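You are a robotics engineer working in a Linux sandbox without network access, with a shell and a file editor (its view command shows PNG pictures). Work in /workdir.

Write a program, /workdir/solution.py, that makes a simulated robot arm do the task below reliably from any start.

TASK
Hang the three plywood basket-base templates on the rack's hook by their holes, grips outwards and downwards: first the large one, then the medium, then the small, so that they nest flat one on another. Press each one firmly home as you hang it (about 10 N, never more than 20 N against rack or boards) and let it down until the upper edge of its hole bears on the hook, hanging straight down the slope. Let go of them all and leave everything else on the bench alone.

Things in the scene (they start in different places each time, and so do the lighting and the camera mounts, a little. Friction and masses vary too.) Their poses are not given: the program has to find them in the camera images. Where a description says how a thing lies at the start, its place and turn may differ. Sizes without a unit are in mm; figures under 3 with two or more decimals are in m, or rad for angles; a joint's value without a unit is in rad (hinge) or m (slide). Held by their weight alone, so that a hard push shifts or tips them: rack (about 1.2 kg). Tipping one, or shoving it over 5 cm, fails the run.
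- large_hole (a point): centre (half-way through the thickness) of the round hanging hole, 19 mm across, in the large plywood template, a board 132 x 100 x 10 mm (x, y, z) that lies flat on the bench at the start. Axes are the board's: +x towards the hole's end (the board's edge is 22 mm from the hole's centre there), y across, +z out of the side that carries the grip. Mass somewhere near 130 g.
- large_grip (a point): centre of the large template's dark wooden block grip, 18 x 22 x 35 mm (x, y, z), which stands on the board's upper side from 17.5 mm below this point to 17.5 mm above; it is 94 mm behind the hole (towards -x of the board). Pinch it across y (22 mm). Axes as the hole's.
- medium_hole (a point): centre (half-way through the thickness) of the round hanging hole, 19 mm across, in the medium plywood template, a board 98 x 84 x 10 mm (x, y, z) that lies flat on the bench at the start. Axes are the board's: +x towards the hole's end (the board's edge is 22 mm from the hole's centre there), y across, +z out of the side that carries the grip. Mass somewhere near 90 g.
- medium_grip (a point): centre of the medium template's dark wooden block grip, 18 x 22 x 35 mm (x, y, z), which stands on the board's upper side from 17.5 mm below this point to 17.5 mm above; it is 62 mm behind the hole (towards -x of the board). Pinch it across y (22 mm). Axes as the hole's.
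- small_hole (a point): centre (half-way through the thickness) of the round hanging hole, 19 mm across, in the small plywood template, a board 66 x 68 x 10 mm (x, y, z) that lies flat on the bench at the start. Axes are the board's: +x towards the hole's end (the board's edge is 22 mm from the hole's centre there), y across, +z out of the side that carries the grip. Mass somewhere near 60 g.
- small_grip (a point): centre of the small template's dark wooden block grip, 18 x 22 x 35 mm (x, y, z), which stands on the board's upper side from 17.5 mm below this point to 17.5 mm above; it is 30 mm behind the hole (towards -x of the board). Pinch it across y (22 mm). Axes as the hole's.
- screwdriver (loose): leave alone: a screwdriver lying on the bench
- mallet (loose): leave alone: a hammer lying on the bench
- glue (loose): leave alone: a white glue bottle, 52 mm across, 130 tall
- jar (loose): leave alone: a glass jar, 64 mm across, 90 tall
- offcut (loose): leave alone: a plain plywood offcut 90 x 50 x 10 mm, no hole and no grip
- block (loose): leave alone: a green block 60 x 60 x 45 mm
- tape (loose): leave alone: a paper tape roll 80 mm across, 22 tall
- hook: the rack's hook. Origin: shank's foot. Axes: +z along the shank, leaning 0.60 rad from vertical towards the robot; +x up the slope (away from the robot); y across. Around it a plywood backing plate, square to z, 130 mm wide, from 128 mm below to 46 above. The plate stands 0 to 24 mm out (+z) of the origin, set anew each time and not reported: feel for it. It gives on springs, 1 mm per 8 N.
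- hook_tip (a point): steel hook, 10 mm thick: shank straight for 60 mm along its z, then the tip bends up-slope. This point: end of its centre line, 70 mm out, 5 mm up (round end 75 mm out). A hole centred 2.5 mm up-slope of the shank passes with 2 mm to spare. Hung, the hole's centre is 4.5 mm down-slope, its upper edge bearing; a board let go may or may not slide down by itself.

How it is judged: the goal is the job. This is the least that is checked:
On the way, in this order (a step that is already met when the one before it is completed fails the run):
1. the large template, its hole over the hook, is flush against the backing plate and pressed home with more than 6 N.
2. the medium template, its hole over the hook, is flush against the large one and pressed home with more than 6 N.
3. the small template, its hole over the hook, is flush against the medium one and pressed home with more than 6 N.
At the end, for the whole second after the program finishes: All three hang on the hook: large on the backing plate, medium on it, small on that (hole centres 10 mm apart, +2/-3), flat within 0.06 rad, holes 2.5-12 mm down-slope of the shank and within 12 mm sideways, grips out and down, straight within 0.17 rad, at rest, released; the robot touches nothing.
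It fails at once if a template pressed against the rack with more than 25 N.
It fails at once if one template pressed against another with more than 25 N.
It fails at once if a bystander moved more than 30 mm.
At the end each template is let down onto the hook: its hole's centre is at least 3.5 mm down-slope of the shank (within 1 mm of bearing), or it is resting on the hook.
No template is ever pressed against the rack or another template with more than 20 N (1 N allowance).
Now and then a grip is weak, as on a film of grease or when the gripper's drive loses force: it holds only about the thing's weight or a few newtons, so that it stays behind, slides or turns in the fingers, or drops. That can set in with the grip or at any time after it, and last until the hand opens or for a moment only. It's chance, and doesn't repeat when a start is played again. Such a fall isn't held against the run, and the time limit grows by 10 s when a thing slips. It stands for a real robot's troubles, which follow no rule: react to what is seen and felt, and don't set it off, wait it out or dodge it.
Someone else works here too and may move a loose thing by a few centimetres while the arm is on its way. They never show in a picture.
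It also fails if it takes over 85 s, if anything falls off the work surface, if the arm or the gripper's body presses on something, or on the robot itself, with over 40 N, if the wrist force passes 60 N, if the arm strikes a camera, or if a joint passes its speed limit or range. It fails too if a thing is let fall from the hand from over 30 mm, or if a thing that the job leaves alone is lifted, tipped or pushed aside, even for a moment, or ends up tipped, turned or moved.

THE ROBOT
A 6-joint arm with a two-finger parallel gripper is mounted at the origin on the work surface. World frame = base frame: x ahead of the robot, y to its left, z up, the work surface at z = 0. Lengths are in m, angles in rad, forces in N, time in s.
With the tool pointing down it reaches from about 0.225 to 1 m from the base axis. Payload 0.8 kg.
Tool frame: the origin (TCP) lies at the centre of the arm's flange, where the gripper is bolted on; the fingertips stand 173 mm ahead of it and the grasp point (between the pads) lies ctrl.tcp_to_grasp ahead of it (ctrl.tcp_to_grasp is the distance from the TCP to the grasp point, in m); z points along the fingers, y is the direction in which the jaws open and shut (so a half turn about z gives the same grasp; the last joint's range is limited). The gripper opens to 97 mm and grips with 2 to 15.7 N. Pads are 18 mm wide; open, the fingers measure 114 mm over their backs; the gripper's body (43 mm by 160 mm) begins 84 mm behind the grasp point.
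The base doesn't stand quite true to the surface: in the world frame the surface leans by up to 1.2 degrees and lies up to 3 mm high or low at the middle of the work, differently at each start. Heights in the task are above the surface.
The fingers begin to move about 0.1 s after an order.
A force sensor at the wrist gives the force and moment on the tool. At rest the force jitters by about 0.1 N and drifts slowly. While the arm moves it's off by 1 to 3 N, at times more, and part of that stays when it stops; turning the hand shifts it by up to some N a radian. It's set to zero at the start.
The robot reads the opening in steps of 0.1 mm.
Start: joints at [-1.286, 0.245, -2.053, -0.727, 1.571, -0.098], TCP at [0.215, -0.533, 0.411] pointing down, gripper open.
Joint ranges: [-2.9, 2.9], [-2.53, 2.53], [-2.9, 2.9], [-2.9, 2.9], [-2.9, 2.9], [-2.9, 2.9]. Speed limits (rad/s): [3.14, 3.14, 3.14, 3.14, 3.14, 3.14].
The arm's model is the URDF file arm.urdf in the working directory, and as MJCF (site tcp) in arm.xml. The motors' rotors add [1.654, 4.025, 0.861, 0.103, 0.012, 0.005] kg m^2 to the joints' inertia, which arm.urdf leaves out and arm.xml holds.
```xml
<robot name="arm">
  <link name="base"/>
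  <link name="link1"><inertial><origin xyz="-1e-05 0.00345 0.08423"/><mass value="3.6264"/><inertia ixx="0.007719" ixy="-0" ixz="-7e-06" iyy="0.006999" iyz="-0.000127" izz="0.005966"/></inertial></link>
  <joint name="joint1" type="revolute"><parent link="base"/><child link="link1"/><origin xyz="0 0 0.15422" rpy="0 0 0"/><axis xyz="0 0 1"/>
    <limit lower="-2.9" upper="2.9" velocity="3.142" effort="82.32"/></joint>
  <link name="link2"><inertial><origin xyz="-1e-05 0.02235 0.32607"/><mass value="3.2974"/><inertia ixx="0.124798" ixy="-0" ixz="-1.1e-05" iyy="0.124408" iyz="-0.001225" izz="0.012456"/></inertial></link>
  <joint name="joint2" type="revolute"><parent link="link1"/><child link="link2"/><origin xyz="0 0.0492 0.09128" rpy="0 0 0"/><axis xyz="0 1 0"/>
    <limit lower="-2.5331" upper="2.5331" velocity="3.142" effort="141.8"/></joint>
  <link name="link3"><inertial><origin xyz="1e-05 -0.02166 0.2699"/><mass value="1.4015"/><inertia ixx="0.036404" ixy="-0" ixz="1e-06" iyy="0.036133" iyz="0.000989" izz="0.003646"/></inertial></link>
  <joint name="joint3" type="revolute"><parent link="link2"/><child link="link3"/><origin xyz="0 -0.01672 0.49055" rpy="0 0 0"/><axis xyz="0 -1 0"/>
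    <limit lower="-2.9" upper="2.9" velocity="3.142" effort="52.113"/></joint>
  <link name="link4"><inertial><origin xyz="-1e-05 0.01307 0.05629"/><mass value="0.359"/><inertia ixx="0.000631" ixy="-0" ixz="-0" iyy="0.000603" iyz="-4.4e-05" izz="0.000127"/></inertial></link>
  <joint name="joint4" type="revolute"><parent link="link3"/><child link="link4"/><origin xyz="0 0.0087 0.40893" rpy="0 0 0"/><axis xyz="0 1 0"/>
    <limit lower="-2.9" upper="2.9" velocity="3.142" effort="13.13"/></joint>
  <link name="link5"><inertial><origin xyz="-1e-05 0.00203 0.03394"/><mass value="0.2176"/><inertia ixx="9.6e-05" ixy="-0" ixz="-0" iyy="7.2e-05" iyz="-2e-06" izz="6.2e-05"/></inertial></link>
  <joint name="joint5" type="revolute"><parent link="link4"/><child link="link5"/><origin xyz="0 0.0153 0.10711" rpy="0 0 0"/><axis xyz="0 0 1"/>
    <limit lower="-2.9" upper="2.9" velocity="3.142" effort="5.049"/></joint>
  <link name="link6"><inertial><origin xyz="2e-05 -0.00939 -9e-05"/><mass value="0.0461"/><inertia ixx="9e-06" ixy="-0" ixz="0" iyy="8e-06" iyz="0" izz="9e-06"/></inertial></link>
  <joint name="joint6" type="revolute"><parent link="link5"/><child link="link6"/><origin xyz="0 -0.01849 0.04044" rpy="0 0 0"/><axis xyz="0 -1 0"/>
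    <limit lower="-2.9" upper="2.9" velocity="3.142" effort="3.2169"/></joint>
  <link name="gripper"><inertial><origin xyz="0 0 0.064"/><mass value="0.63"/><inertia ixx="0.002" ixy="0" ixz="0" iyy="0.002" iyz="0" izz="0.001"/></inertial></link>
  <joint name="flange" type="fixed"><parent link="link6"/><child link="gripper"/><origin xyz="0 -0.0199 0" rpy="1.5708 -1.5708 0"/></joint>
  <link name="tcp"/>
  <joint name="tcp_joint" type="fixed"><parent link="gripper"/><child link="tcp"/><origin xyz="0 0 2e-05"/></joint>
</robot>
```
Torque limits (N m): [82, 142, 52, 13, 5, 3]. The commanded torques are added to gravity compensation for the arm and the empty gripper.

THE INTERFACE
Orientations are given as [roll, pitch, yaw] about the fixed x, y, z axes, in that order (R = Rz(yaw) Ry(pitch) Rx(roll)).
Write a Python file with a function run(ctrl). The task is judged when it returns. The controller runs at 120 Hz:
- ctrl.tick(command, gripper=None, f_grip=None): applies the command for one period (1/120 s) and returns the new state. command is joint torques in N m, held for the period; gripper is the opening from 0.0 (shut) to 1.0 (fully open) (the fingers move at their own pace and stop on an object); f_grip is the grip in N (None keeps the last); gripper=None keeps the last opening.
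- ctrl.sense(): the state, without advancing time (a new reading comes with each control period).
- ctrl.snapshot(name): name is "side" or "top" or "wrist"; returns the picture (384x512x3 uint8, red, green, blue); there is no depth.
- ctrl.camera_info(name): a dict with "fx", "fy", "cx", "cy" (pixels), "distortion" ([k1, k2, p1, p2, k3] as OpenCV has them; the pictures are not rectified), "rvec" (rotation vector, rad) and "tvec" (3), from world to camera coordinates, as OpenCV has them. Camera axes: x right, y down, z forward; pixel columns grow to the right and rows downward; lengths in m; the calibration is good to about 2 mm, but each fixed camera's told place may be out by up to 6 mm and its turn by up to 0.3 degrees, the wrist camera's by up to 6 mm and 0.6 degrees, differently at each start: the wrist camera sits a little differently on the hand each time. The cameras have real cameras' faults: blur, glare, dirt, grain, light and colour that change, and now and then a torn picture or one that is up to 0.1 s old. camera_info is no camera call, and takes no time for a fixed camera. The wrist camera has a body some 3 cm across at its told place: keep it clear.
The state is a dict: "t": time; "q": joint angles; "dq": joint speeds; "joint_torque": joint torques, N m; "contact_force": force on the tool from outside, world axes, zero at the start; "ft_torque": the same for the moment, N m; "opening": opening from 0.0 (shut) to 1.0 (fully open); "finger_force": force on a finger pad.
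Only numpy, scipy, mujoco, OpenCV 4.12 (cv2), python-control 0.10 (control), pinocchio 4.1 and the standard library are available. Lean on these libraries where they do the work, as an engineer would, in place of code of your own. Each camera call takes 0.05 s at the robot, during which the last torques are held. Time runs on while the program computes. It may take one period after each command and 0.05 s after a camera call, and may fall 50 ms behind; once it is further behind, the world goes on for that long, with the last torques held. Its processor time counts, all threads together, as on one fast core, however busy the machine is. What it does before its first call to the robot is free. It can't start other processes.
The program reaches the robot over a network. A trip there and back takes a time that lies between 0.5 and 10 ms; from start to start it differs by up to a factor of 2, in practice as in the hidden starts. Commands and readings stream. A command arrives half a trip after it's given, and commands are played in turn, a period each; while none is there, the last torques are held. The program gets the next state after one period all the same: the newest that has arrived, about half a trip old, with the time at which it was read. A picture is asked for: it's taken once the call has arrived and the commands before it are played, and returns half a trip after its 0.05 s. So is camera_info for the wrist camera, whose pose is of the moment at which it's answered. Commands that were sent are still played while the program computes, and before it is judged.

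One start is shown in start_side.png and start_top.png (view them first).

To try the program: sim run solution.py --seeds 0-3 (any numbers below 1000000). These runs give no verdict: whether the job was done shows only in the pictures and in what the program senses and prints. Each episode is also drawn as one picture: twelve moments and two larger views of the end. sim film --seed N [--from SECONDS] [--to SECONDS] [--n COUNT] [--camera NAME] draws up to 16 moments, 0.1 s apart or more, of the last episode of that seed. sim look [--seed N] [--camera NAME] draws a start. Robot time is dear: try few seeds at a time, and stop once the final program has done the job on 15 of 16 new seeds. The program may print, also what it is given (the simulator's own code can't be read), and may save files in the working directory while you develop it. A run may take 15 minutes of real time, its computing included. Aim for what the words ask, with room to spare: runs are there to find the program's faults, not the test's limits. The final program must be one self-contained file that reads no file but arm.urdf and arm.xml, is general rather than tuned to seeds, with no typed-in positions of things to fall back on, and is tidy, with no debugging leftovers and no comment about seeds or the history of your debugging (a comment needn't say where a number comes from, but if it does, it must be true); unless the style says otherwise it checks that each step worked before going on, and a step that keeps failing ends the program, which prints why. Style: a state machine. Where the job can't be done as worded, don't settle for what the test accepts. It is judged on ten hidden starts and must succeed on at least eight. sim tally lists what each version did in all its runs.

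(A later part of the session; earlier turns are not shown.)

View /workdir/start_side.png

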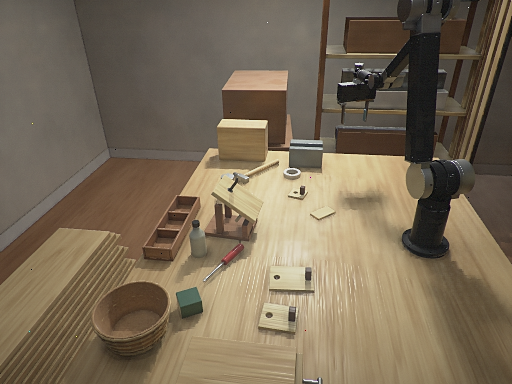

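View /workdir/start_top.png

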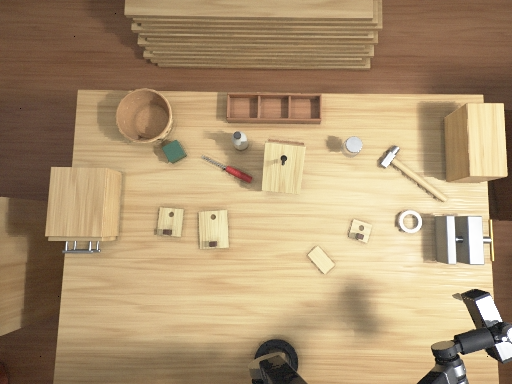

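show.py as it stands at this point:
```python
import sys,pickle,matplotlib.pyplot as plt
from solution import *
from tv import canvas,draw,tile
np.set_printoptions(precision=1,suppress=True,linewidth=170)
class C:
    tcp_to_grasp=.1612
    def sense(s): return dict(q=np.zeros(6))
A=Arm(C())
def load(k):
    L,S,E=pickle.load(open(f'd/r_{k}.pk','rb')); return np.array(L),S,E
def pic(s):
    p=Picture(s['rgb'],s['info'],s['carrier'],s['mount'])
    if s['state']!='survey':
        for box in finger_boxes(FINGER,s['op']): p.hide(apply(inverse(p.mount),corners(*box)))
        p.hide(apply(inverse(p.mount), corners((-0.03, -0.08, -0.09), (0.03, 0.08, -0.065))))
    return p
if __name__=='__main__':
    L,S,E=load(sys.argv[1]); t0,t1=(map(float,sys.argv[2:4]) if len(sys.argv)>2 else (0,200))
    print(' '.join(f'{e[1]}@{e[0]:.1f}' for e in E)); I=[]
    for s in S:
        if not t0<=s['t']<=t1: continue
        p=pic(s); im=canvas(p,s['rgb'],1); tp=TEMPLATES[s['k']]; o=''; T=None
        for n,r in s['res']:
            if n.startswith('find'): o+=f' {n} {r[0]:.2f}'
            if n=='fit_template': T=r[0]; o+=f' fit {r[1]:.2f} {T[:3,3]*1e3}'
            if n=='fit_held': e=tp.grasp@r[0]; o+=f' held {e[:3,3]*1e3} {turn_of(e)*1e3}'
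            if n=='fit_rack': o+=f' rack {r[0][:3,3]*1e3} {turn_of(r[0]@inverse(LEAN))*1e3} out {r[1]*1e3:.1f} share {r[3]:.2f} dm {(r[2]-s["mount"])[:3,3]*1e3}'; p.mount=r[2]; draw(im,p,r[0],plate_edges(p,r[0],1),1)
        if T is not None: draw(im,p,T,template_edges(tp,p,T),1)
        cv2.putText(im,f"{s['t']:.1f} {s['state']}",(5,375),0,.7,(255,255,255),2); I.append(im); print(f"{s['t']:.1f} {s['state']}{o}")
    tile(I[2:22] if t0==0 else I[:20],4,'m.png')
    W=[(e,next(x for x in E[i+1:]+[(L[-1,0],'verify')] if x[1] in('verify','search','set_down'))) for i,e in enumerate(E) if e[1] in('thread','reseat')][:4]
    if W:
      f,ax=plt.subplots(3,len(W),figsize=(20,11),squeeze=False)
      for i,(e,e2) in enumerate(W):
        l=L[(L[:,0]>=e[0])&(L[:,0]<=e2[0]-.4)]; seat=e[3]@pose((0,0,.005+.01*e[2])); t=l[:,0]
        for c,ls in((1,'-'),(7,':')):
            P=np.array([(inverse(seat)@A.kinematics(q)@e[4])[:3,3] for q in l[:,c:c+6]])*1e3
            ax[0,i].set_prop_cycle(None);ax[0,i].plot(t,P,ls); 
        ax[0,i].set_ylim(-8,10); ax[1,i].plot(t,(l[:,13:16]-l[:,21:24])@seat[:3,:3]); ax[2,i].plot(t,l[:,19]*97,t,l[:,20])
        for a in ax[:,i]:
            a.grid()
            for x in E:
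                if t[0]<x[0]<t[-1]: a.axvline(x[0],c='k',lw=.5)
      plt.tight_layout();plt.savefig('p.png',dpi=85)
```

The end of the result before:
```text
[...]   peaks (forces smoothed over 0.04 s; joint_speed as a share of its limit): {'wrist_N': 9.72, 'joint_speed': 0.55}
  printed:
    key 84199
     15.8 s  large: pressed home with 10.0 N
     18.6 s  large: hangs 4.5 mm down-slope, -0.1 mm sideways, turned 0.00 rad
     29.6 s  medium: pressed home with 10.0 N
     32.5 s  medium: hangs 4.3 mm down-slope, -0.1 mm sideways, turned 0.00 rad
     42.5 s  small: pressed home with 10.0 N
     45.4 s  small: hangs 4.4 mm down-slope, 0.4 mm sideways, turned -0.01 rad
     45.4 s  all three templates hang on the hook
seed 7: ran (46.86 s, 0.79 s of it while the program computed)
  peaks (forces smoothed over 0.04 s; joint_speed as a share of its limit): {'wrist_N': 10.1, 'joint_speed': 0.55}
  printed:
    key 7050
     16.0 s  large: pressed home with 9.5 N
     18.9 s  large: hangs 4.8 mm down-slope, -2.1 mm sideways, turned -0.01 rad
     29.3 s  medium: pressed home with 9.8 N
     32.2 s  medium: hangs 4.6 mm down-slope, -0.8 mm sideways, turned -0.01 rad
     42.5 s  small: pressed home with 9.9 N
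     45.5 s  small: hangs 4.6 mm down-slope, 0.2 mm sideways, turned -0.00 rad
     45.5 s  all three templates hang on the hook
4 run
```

```bash
cd /workdir; sed -i "s/if n=='fit_held': e=tp.grasp@r\[0\]; o+=f' held /if n=='fit_held': T=p.carrier@r[0]; e=tp.grasp@r[0]; o+=f' held {r[1]:.2f} /" show.py; sed -i "s/            if n=='fit_template': T=r\[0\]; o+=/            if n=='fit_template' and s['res'][-1][0]!='fit_held': T=r[0]; o+=/" show.py
python show.py 58621 42 55; cp m.png m2.png;cp p.png p2.png;  python show.py 7050 9 20; python show.py 86072 8 25; cp p.png p1.png; cp m.png m1.png; python show.py 72549 8 30; python -c "
import cv2,numpy as np
cv2.imwrite('m1.png',np.vstack([cv2.imread('m1.png')[:768],cv2.imread('m2.png')[:768]]))"
```

View /workdir/m.png

View /workdir/m1.png

View /workdir/p1.png

```text
calibrate@0.0 survey@0.1 measure_rack@0.3 locate@5.5 approach@7.4 grasp@8.2 lift@9.5 carry@10.1 aim@12.0 thread@13.2 press@15.5 let_down@16.9 release@18.2 verify@19.1 locate@19.8 approach@21.6 grasp@22.4 lift@23.7 carry@24.3 aim@25.9 thread@27.1 press@29.1 let_down@30.4 release@31.9 verify@32.8 locate@33.5 approach@35.6 grasp@36.4 lift@37.8 carry@38.4 aim@40.3 thread@41.5 press@43.2 let_down@44.5 release@45.9 verify@46.8 approach@47.9 grasp@48.6 reseat@50.0 press@50.9 let_down@52.1 release@53.2 verify@54.1
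44.5 press held 1.26 [ 1.3 -0.2  4.2] [  1.  -13.5  -6. ]
47.5 verify find_template 0.91 fit 0.55 [659.7  33.1 174.5] fit 0.53 [655.2  31.9 178.3]
47.7 verify find_template 0.94 fit 0.83 [658.9  33.8 174.5]
47.9 verify find_template 0.91 fit 0.85 [659.1  33.8 174.4]
48.6 approach find_template 0.79 fit 0.78 [659.2  33.9 174. ]
50.0 grasp fit 0.87 [658.4  33.7 175.2]
52.1 press held 1.51 [ 0.3 -0.1  1.4] [ 0.7 -1.1 -3.6]
54.9 verify find_template 0.95 fit 0.76 [659.   31.4 174.1]
calibrate@0.0 survey@0.1 measure_rack@0.3 locate@5.2 approach@7.1 grasp@7.9 lift@9.3 carry@9.9 aim@11.6 thread@12.8 press@14.5 let_down@16.0 release@17.2 verify@18.1 locate@18.9 approach@20.9 grasp@21.6 lift@23.0 carry@23.6 aim@25.4 thread@26.6 press@28.0 let_down@29.3 release@30.6 verify@31.5 locate@32.2 approach@34.2 grasp@35.0 lift@36.4 carry@37.0 aim@39.1 thread@40.2 press@41.4 let_down@42.5 release@43.9 verify@44.7
9.3 grasp fit 0.93 [552.6 157.3  13.4]
9.9 lift held 1.67 [ 0.1  0.5 -0.5] [0.  1.3 1.1]
11.6 carry held 1.30 [-0.   0.5 -1.1] [0.  4.3 1.1]
12.4 aim held 1.48 [ 0.   0.5 -1.4] [0.  6.3 1.1]
16.0 press held 1.55 [ 0.   0.5 -1.7] [0.  7.3 1.1]
18.9 verify find_template 1.12 fit 0.87 [613.  -28.1 173.1]
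calibrate@0.0 survey@0.1 measure_rack@0.3 locate@5.4 approach@7.1 grasp@7.8 lift@9.2 carry@9.8 aim@11.5 thread@12.7 press@14.7 release@15.9 verify@16.8 approach@17.6 grasp@18.3 reseat@19.7 press@20.4 let_down@21.7 release@22.6 verify@23.5 locate@24.3 approach@26.0 grasp@26.7 lift@28.1 carry@28.7 aim@30.6 thread@31.8 press@33.6 let_down@34.7 release@36.1 verify@37.0 locate@37.7 approach@39.5 grasp@40.3 lift@41.7 carry@42.3 aim@44.1 thread@45.3 press@46.8 let_down@48.6 release@49.8 verify@50.7
9.2 grasp fit 0.76 [514.8 161.7  13. ]
9.8 lift held 1.67 [ 0.3  0.1 -0.9] [-1.5  7.2  4.1]
11.5 carry held 1.34 [ 0.2  0.1 -1.4] [-1.5  9.8  4.1]
12.3 aim held 1.28 [ 0.3  0.1 -1.6] [-1.5 10.   4.1]
15.9 press held 1.47 [ 0.2  0.1 -1.2] [-1.5  7.9  4.1]
17.6 verify find_template 0.97 fit 0.80 [691.3 -10.1 171. ]
18.3 approach find_template 1.11 fit 0.77 [691.5 -10.2 170.4]
19.7 grasp fit 0.85 [691.7 -10.  170.7]
21.7 press held 1.45 [0.4 0.4 0.1] [0.2 8.3 1.8]
24.3 verify find_template 1.02 fit 0.81 [692.5 -10.1 171. ]
calibrate@0.0 survey@0.1 measure_rack@0.3 locate@5.1 approach@7.0 grasp@7.8 lift@9.1 carry@9.7 set_down@11.9 locate@17.2 approach@17.9 grasp@18.7 lift@20.1 carry@20.7 set_down@22.9 locate@28.0 approach@28.7 grasp@29.5 lift@30.9 carry@31.5 aim@33.5 thread@34.7 press@36.8 let_down@38.3 release@39.5 verify@40.4 locate@41.1 approach@43.0 grasp@43.8 lift@45.2 carry@45.8 aim@47.6 thread@48.8 press@50.6 let_down@52.0 release@53.3 verify@54.2 locate@54.9 approach@56.6 grasp@57.4 lift@58.8 carry@59.4 aim@61.1 thread@62.3 press@63.8 let_down@65.0 release@66.4 verify@67.3
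9.1 grasp fit 0.86 [574.4 379.4  13.2]
9.7 lift held 1.73 [ 0.2  0.2 -0.4] [0.2 4.5 4. ]
11.8 carry held 1.58 [ -7.8   0.2 -24.6] [ -0.1 240.7   3.7]
11.9 carry held 1.58 [ -7.8   0.2 -24.6] [ -0.1 241.    3.7]
14.3 set_down held 1.58 [ -8.1   0.2 -24.9] [ -0.1 243.5   3.7]
17.9 locate find_template 1.56 fit 0.81 [576.1 379.7  13.2]
18.7 approach find_template 1.47 fit 0.77 [575.9 379.7  12.9]
20.1 grasp fit 0.86 [576.  379.5  12.8]
20.7 lift held 1.70 [ 0.1  0.1 -0. ] [0.1 1.8 6.7]
22.7 carry held 1.58 [-3.   0.3 -9.1] [ 0.6 94.7  7. ]
22.9 carry held 1.58 [-3.   0.3 -9.1] [ 0.6 95.2  7. ]
25.2 set_down held 1.56 [-3.4  0.3 -9.4] [ 0.6 97.9  7. ]
28.7 locate find_template 1.57 fit 0.79 [577.6 379.8  12.9]
29.5 approach find_template 1.48 fit 0.74 [577.3 379.9  13.1]
```

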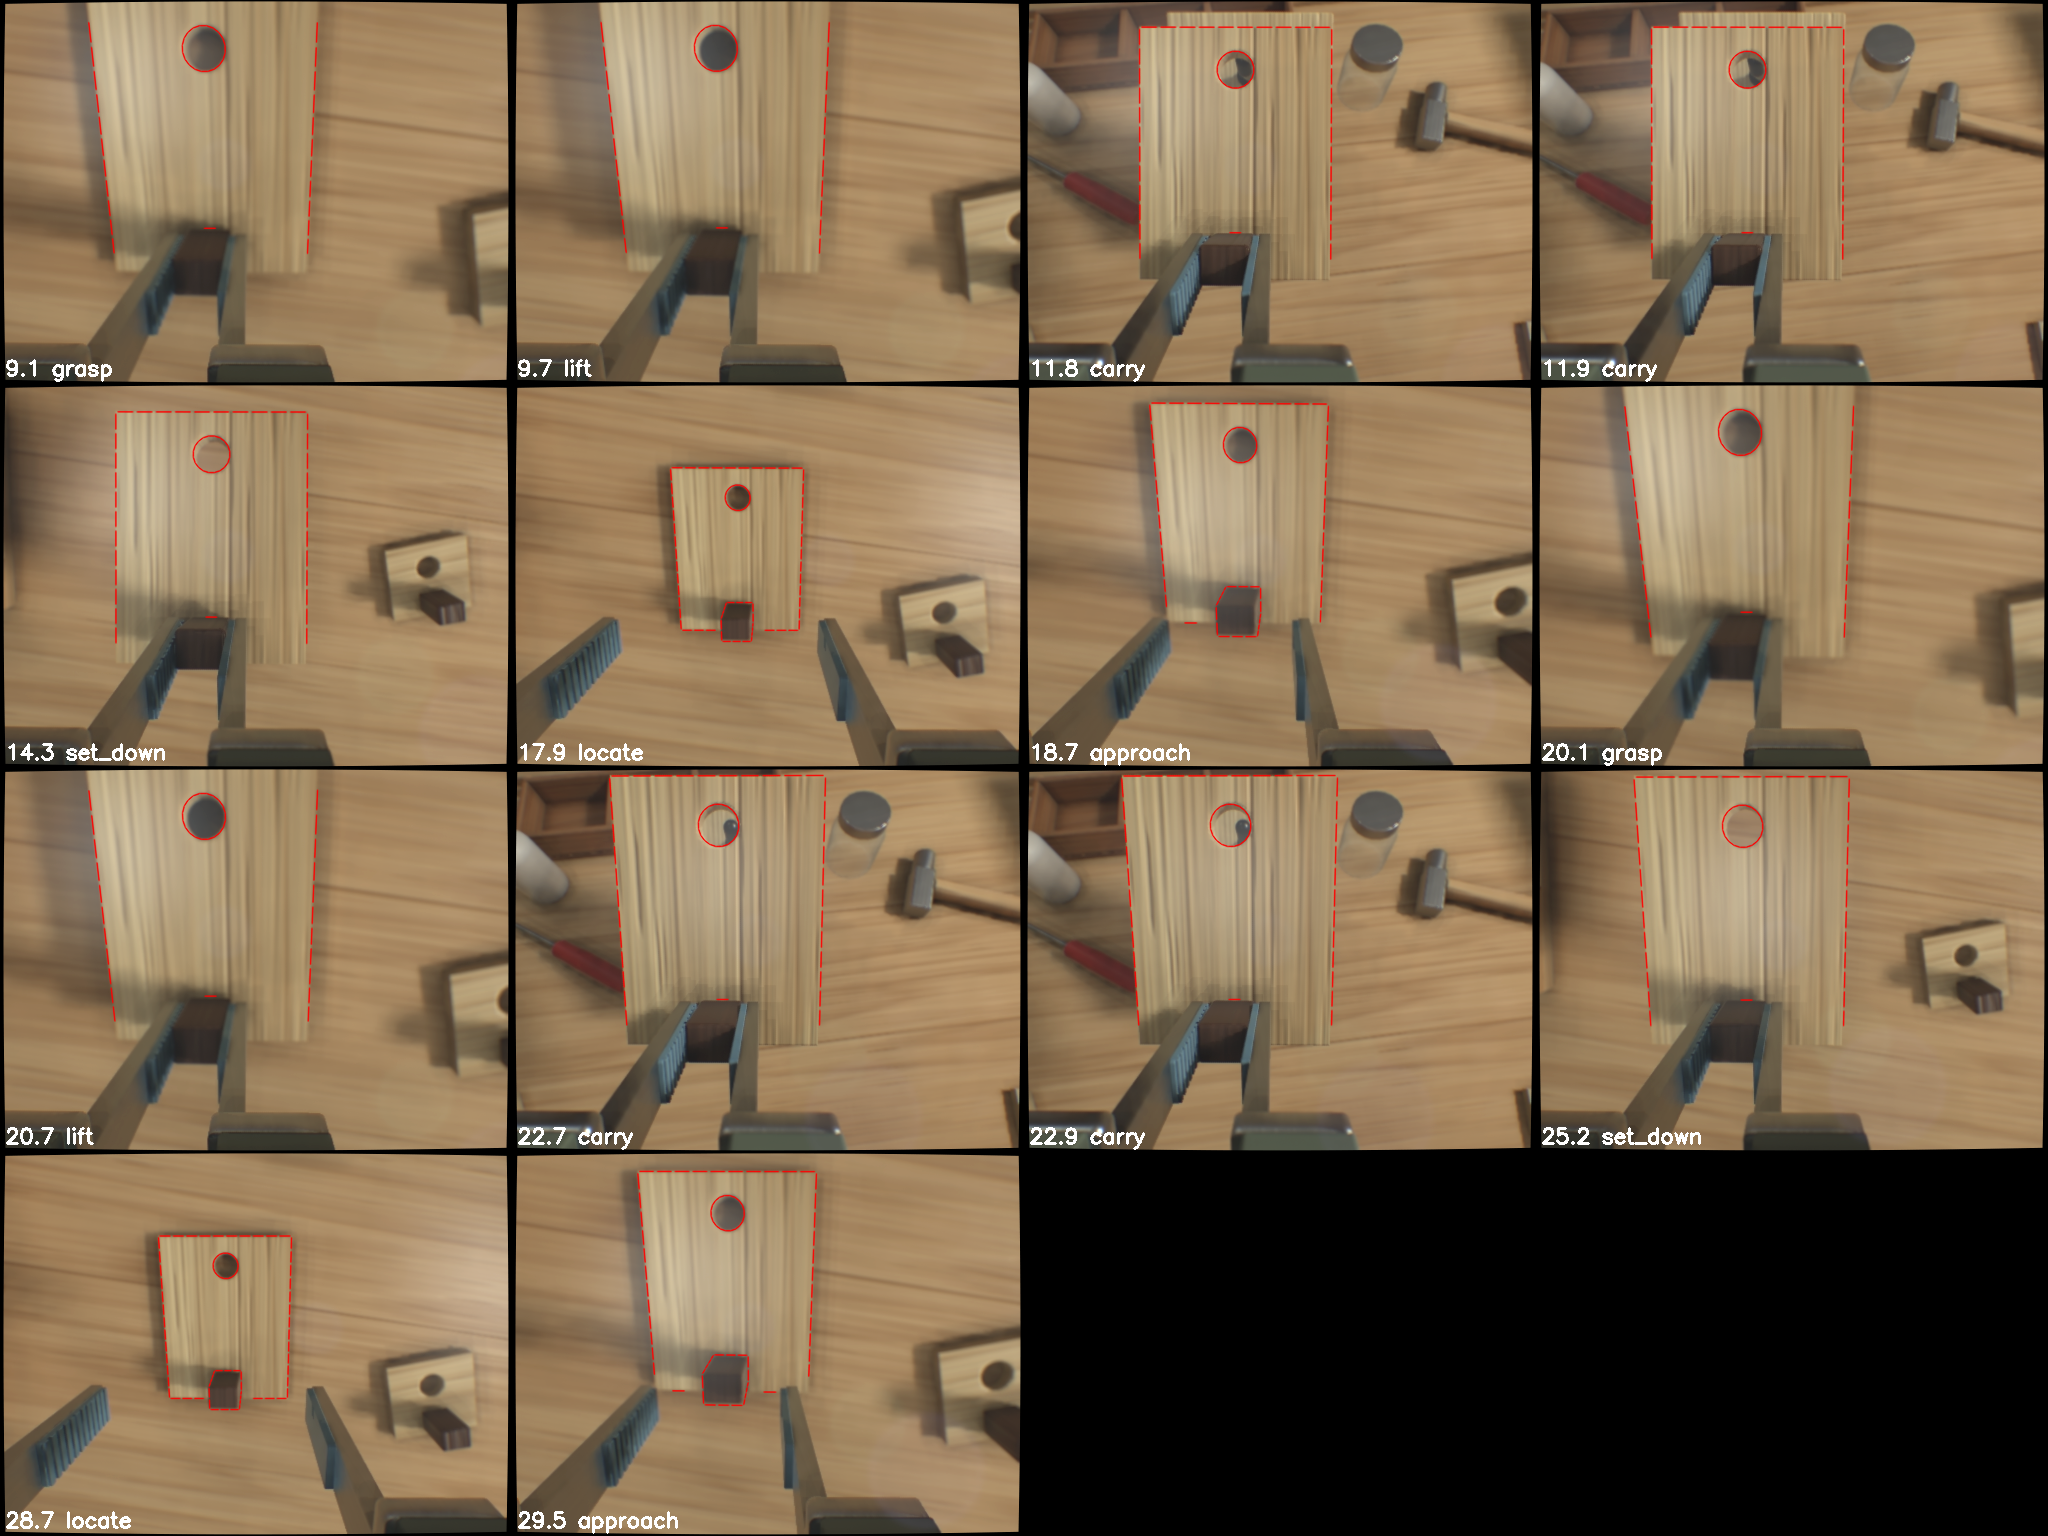

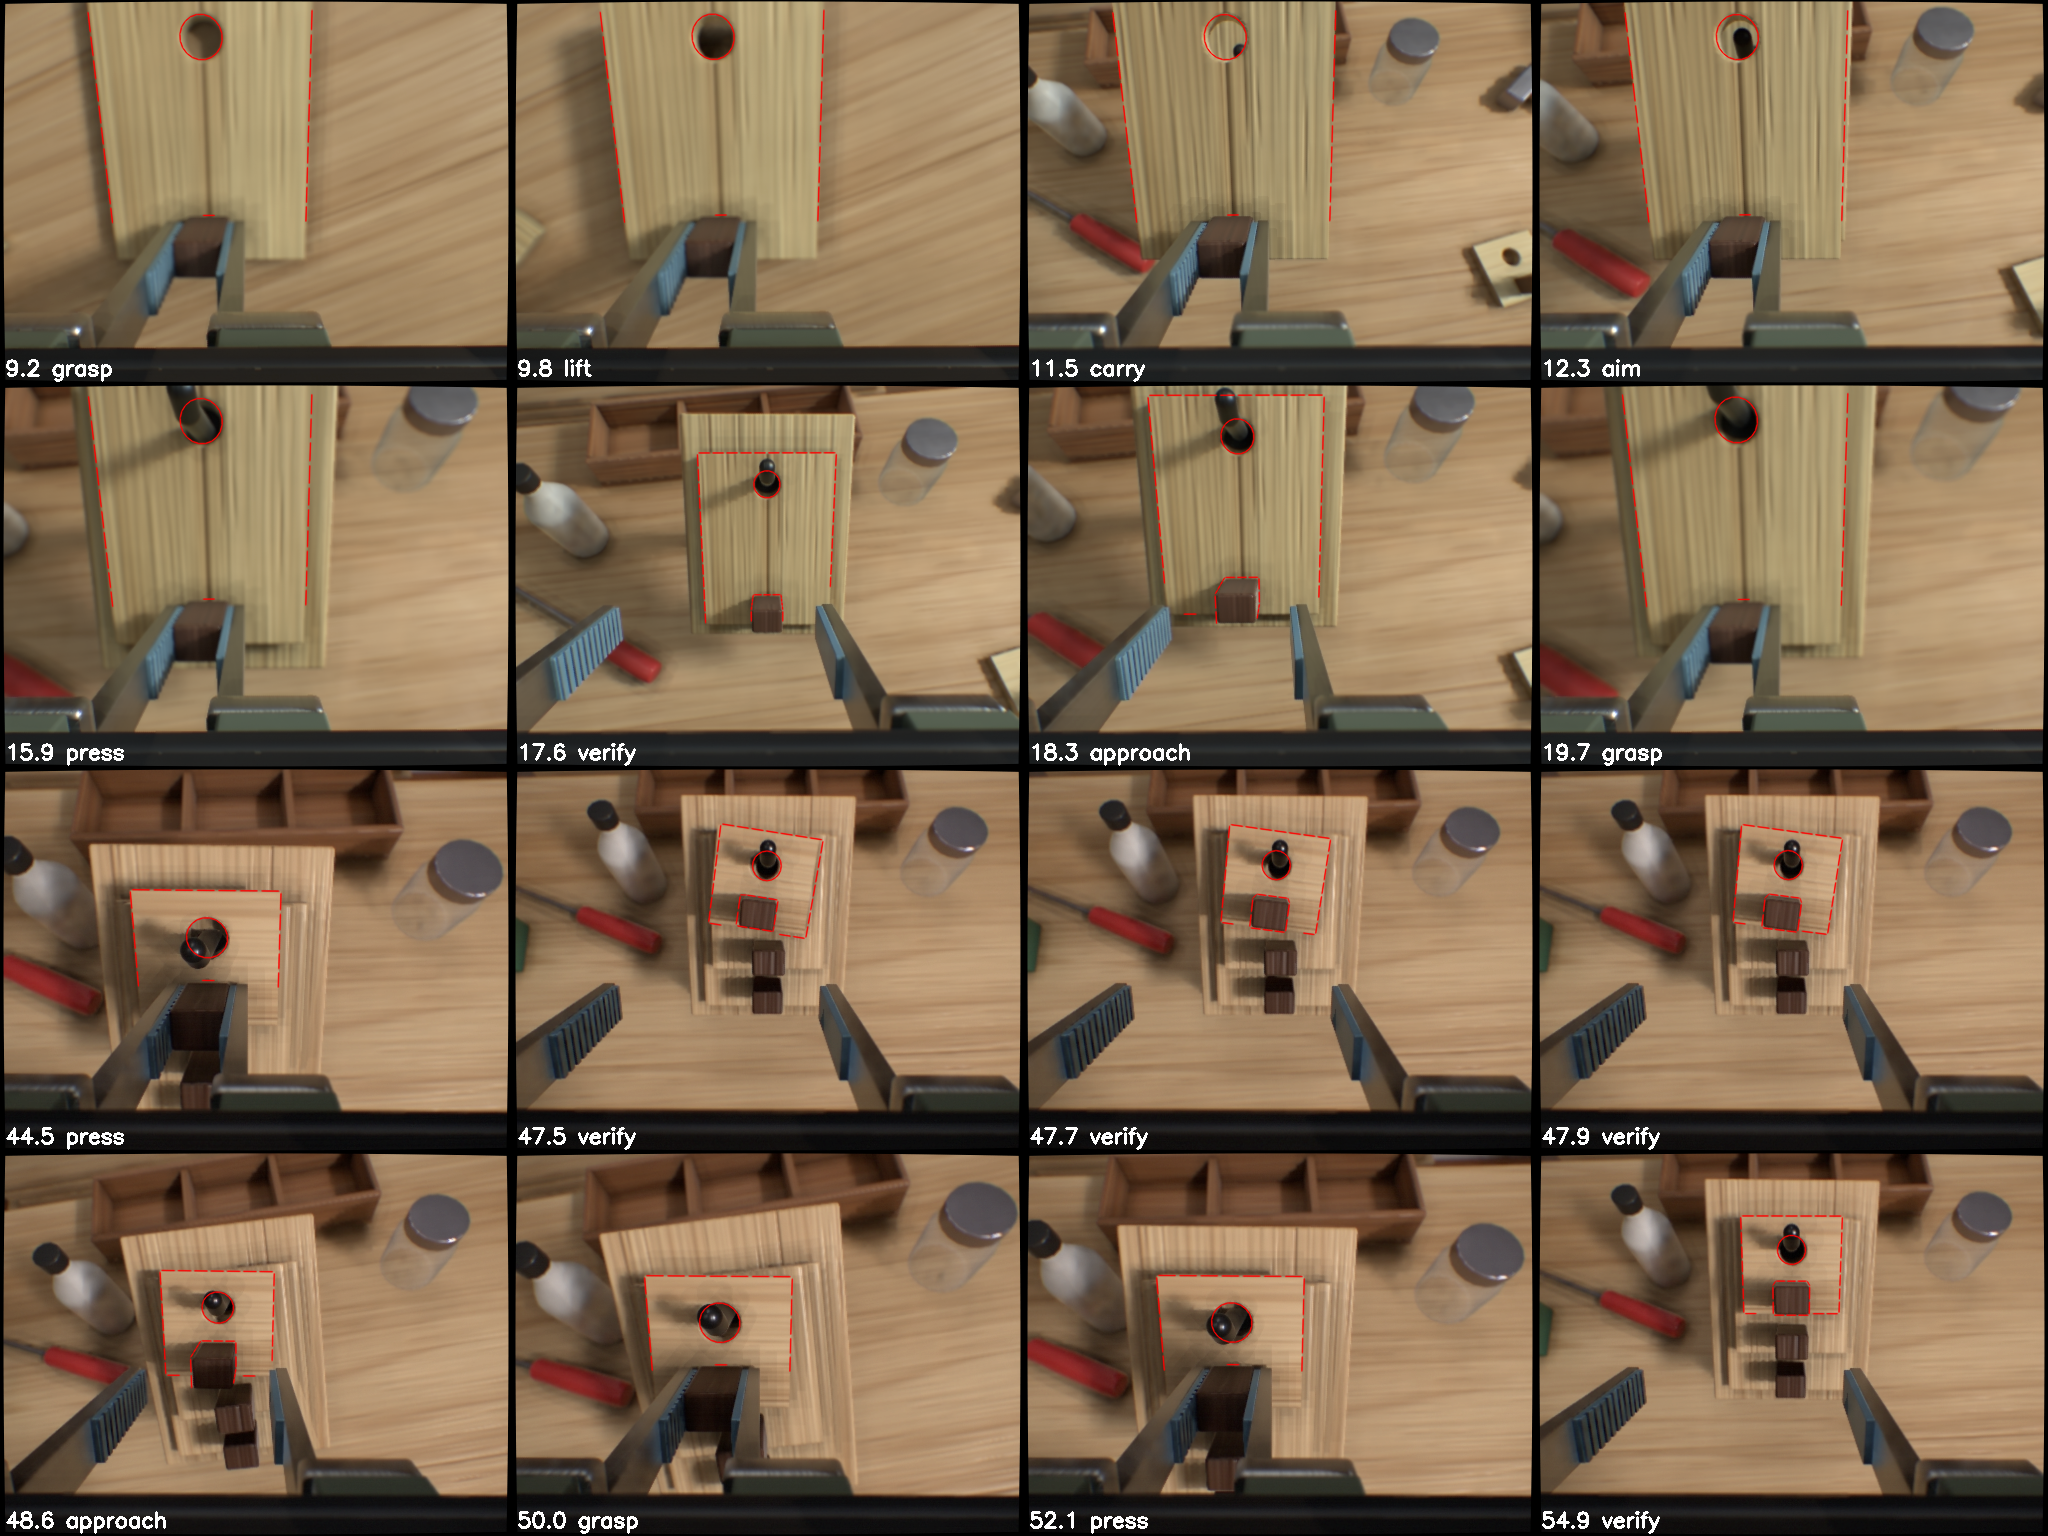

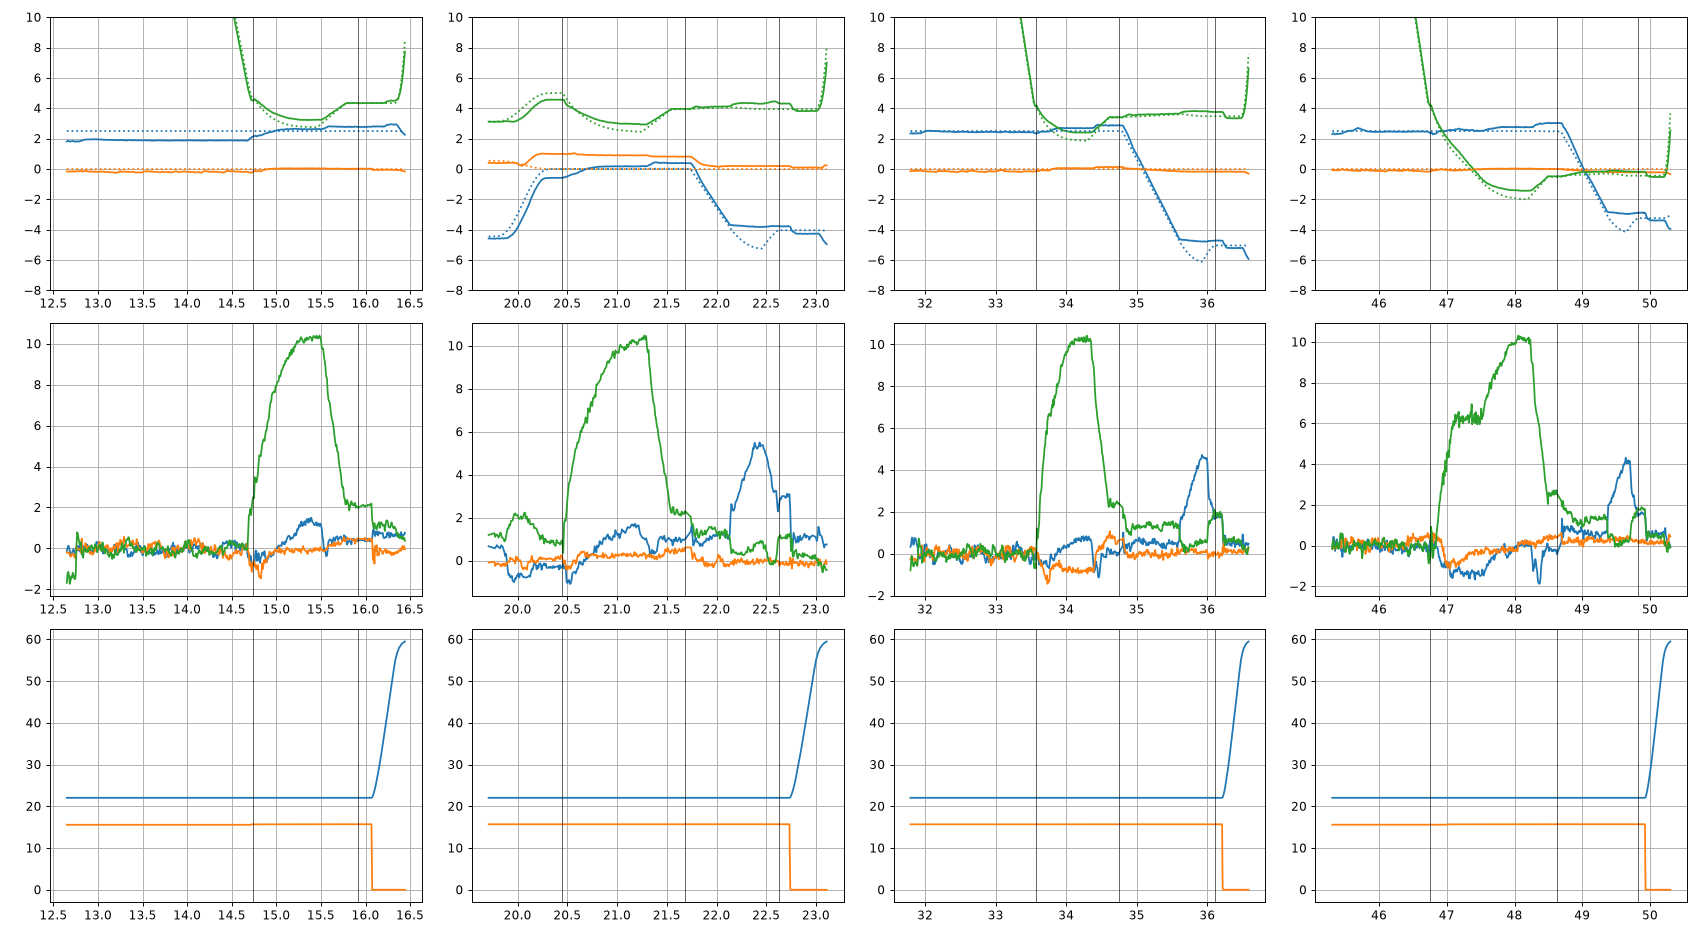

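```bash
cd /workdir; cat > st.py <<'E'
from show import *
import glob,os
for f in sorted(glob.glob('d/r_*'),key=os.path.getmtime)[-int(sys.argv[1]):]:
    k=f[4:-3];L,S,E=load(k)
    r=[r for s in S for n,r in s['res'] if n=='fit_rack'][0]; m=[r for s in S for n,r in s['res'] if n=='fit_mount'][0]
    print(k,'rack',r[0][:3,3]*1e3,turn_of(r[0]@inverse(LEAN))*1e3,'out %.1f share %.2f foot %.1f'%(r[1]*1e3,r[3],(r[0]@pose((0,0,-r[1])))[2,3]*1e3),'mount',(m[0]-S[0]['mount'])[:3,3]*1e3,(r[2]-S[0]['mount'])[:3,3]*1e3,turn_of(r[2]@inverse(S[0]['mount']))*1e3,'%.2f'%m[1])
    for i,e in enumerate(E[:-2]):
        if e[1]=='let_down':
            seat=e[3]@pose((0,0,.005+.01*e[2])); at=lambda t:(inverse(seat)@A.kinematics(L[np.searchsorted(L[:,0],t),1:7])@e[4])
            th=[x for x in E[:i] if x[1] in('thread','reseat')][-1]; l=L[(L[:,0]>th[0]+.15)&(L[:,0]<E[i-1][0]-.05)]; F=(l[:,13:16]-l[:,21:24])@seat[:3,:3]
            l=L[(L[:,0]>E[i-1][0])&(L[:,0]<E[i+1][0])]; F2=np.linalg.norm(l[:,13:16]-l[:,21:24],axis=1)
            print('   ',e[2],'pressed',at(e[0])[:3,3]*1e3,turn_of(at(e[0]))*1e3,'down',at(E[i+1][0])[:3,3]*1e3,'thread F',abs(F).max(0),'max %.1f'%F2.max(),'rack moved',(e[3]-r[0])[:3,3]*1e3)
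E
python st.py 8
```

```text
48547 rack [ 643.7 -119.   162.4] [  4.5 -28.6  59.3] out 17.5 share 0.80 foot 148.3 mount [-1.2 -1.5  1.3] [-1.4 -1.2  1. ] [-3.3  0.3  1.2] 0.96
    0 pressed [3.  0.8 1.2] [-1.5  6.7  1.6] down [-3.9  0.1  1.5] thread F [0.5 0.5 0.7] max 10.6 rack moved [0. 0. 0.]
    1 pressed [2.9 0.3 1.2] [-0.9  0.6  1.8] down [-3.8 -0.4  1.4] thread F [0.6 0.7 0.6] max 10.6 rack moved [0. 0. 0.]
    2 pressed [2.8 0.3 1.7] [0.2 9.1 2.8] down [-3.3 -0.2  1.9] thread F [0.8 0.7 0.4] max 10.6 rack moved [0. 0. 0.]
85997 rack [ 688.6 -126.3  171.6] [  10.3   -9.2 -138.5] out 22.0 share 0.90 foot 153.5 mount [ 2.6 -2.9  0.7] [ 1.8 -3.2 -1.9] [-6.1  3.8  2.5] 0.85
    0 pressed [2.8 0.7 0.6] [1.5 7.  0.7] down [-4.1  0.5  1. ] thread F [0.7 0.6 0.9] max 10.5 rack moved [0. 0. 0.]
    1 pressed [2.8 0.2 0.3] [-0.8  0.9  0.6] down [-3.6  0.1  0.5] thread F [0.5 0.4 0.6] max 10.5 rack moved [0. 0. 0.]
    2 pressed [ 4.4  0.  -0.1] [-0.4 -1.7  3.3] down [-2.4  0.1  0.2] thread F [0.5 0.7 0.4] max 10.6 rack moved [0. 0. 0.]
3072 rack [677.5  28.5 158.7] [ -0.3  12.7 182. ] out 13.2 share 0.92 foot 147.6 mount [ 2.   3.3 -0.8] [1.  3.6 0.1] [-2.6  2.5  3.9] 0.97
    0 pressed [2.9 0.3 0.4] [ 0.5 -2.2  0.9] down [-3.8 -0.4  0.7] thread F [0.6 0.5 0.7] max 10.6 rack moved [0. 0. 0.]
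    1 pressed [3.1 0.1 0.2] [ 0.3 -2.1  0.9] down [-4.  -0.3  0.4] thread F [0.6 0.6 0.5] max 10.6 rack moved [ 1. -0. -0.]
    2 pressed [ 3.5  0.1 -0.6] [ 0.1 -3.5  1.5] down [-3.5 -0.1 -0.4] thread F [0.7 0.5 0.8] max 10.2 rack moved [ 1.8  0.  -0. ]
72549 rack [699.1 -88.2 162.7] [  11.9  -10.3 -115.5] out 13.7 share 0.79 foot 151.4 mount [ 3.3 -1.3 -2.5] [ 3.4 -1.  -4.5] [ 6.   1.9 -4.6] 0.94
    0 pressed [2.5 0.1 1.7] [ 0.4 -2.8  0.9] down [-4.4  0.1  2.2] thread F [0.6 0.5 0.5] max 10.5 rack moved [0. 0. 0.]
    1 pressed [3.  0.2 1.5] [ 0.9 -2.   0.9] down [-4.4  0.2  1.8] thread F [0.9 0.8 0.6] max 10.3 rack moved [ 0.5 -0.   0. ]
    2 pressed [2.8 0.  2.2] [ 0.3 -0.8  0.9] down [-4.2  0.2  2.4] thread F [0.6 0.7 0.6] max 10.4 rack moved [ 1.2 -0.1  0. ]
84199 rack [665.7 -75.9 170.7] [  5.6  10.2 -19.5] out 21.8 share 0.87 foot 152.6 mount [-0.6 -2.4  3.5] [-1.1 -2.7  0.7] [-2.3  3.7  1.1] 0.94
    0 pressed [3.1 0.2 0.5] [ 0.6 -4.4  0.8] down [-3.9 -0.3  0.9] thread F [0.6 0.6 0.8] max 10.6 rack moved [0. 0. 0.]
    1 pressed [2.8 0.1 0.7] [ 0.1 -3.2  1. ] down [-4.3 -0.2  1. ] thread F [0.4 0.8 0.6] max 10.5 rack moved [ 0.9 -0.1 -0. ]
    2 pressed [3.1 0.  1.4] [ 0.2 -1.9  1.2] down [-3.1 -0.1  1.6] thread F [0.5 0.4 0.7] max 10.5 rack moved [ 1.3 -0.1 -0. ]
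7050 rack [620.8 -27.8 169.2] [ 34.1 -12.7 -49.1] out 24.1 share 0.77 foot 149.5 mount [-0.4  0.9 -0.2] [-1.6  1.  -2.5] [-1.2  7.5  2.8] 0.93
    0 pressed [2.9 0.1 2.7] [-0.4  0.   1.3] down [-4.5 -0.1  3.4] thread F [0.5 0.7 0.7] max 10.1 rack moved [0. 0. 0.]
    1 pressed [3.  0.  2.7] [-0.3 -1.1  1.2] down [-4.7 -0.2  3.1] thread F [0.6 0.5 0.6] max 10.4 rack moved [0.8 1.7 0.1]
    2 pressed [3.1 0.1 3.4] [ 0.  -1.6  1.2] down [-4.  -0.   3.7] thread F [0.5 0.8 0.6] max 10.6 rack moved [1.4 2.  0.1]
86072 rack [699.5 -11.7 166.7] [ -10.3   -8.3 -118.2] out 14.9 share 0.85 foot 154.4 mount [-2.1 -1.1 -6.1] [-2.9 -0.3 -8.4] [0.8 5.6 5. ] 0.94
    0 pressed [0.4 0.8 3.9] [ 3.8 -0.2  1.2] down [-3.8  0.2  4.2] thread F [1.  0.4 2.2] max 10.5 rack moved [0.5 0.2 0. ]
    1 pressed [2.8 0.1 3.5] [ 0.1 -1.3 -0.7] down [-4.8 -0.2  3.8] thread F [0.6 0.6 0.5] max 10.5 rack moved [ 1.5 -0.   0. ]
    2 pressed [ 3.   0.  -0.4] [-0.5 -2.  -1.2] down [-2.9 -0.2 -0.1] thread F [0.5 0.6 0.6] max 10.3 rack moved [ 1.9 -0.   0. ]
58621 rack [676.   30.7 155.2] [ 13.8  -9.9 -51.4] out 7.6 share 0.85 foot 149.0 mount [-5.4 -1.4 -4.2] [-5.6 -2.  -3. ] [ 1.1  0.6 -2.9] 0.90
    0 pressed [ 2.8 -0.   2.2] [ 0.2 -1.8  0.7] down [-4.3  0.1  2.6] thread F [0.5 0.6 0.7] max 10.5 rack moved [0. 0. 0.]
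    1 pressed [ 2.7 -0.2  2.2] [-0.  -0.7 -0.2] down [-4.7 -0.1  2.4] thread F [0.8 0.5 0.8] max 10.8 rack moved [ 0.4 -0.1  0. ]
    2 pressed [ 3.4 -0.3  0.8] [-0.5 -3.7 -0.7] down [-3.8 -0.2  1. ] thread F [0.6 0.9 0.6] max 10.6 rack moved [ 0.5 -0.1  0. ]
    2 pressed [ 0.3 -0.   2.2] [-0.3 -1.2 -1.1] down [-4.  -0.1  2.4] thread F [0.7 0.8 1.3] max 10.4 rack moved [ 1.  -0.1  0. ]
```

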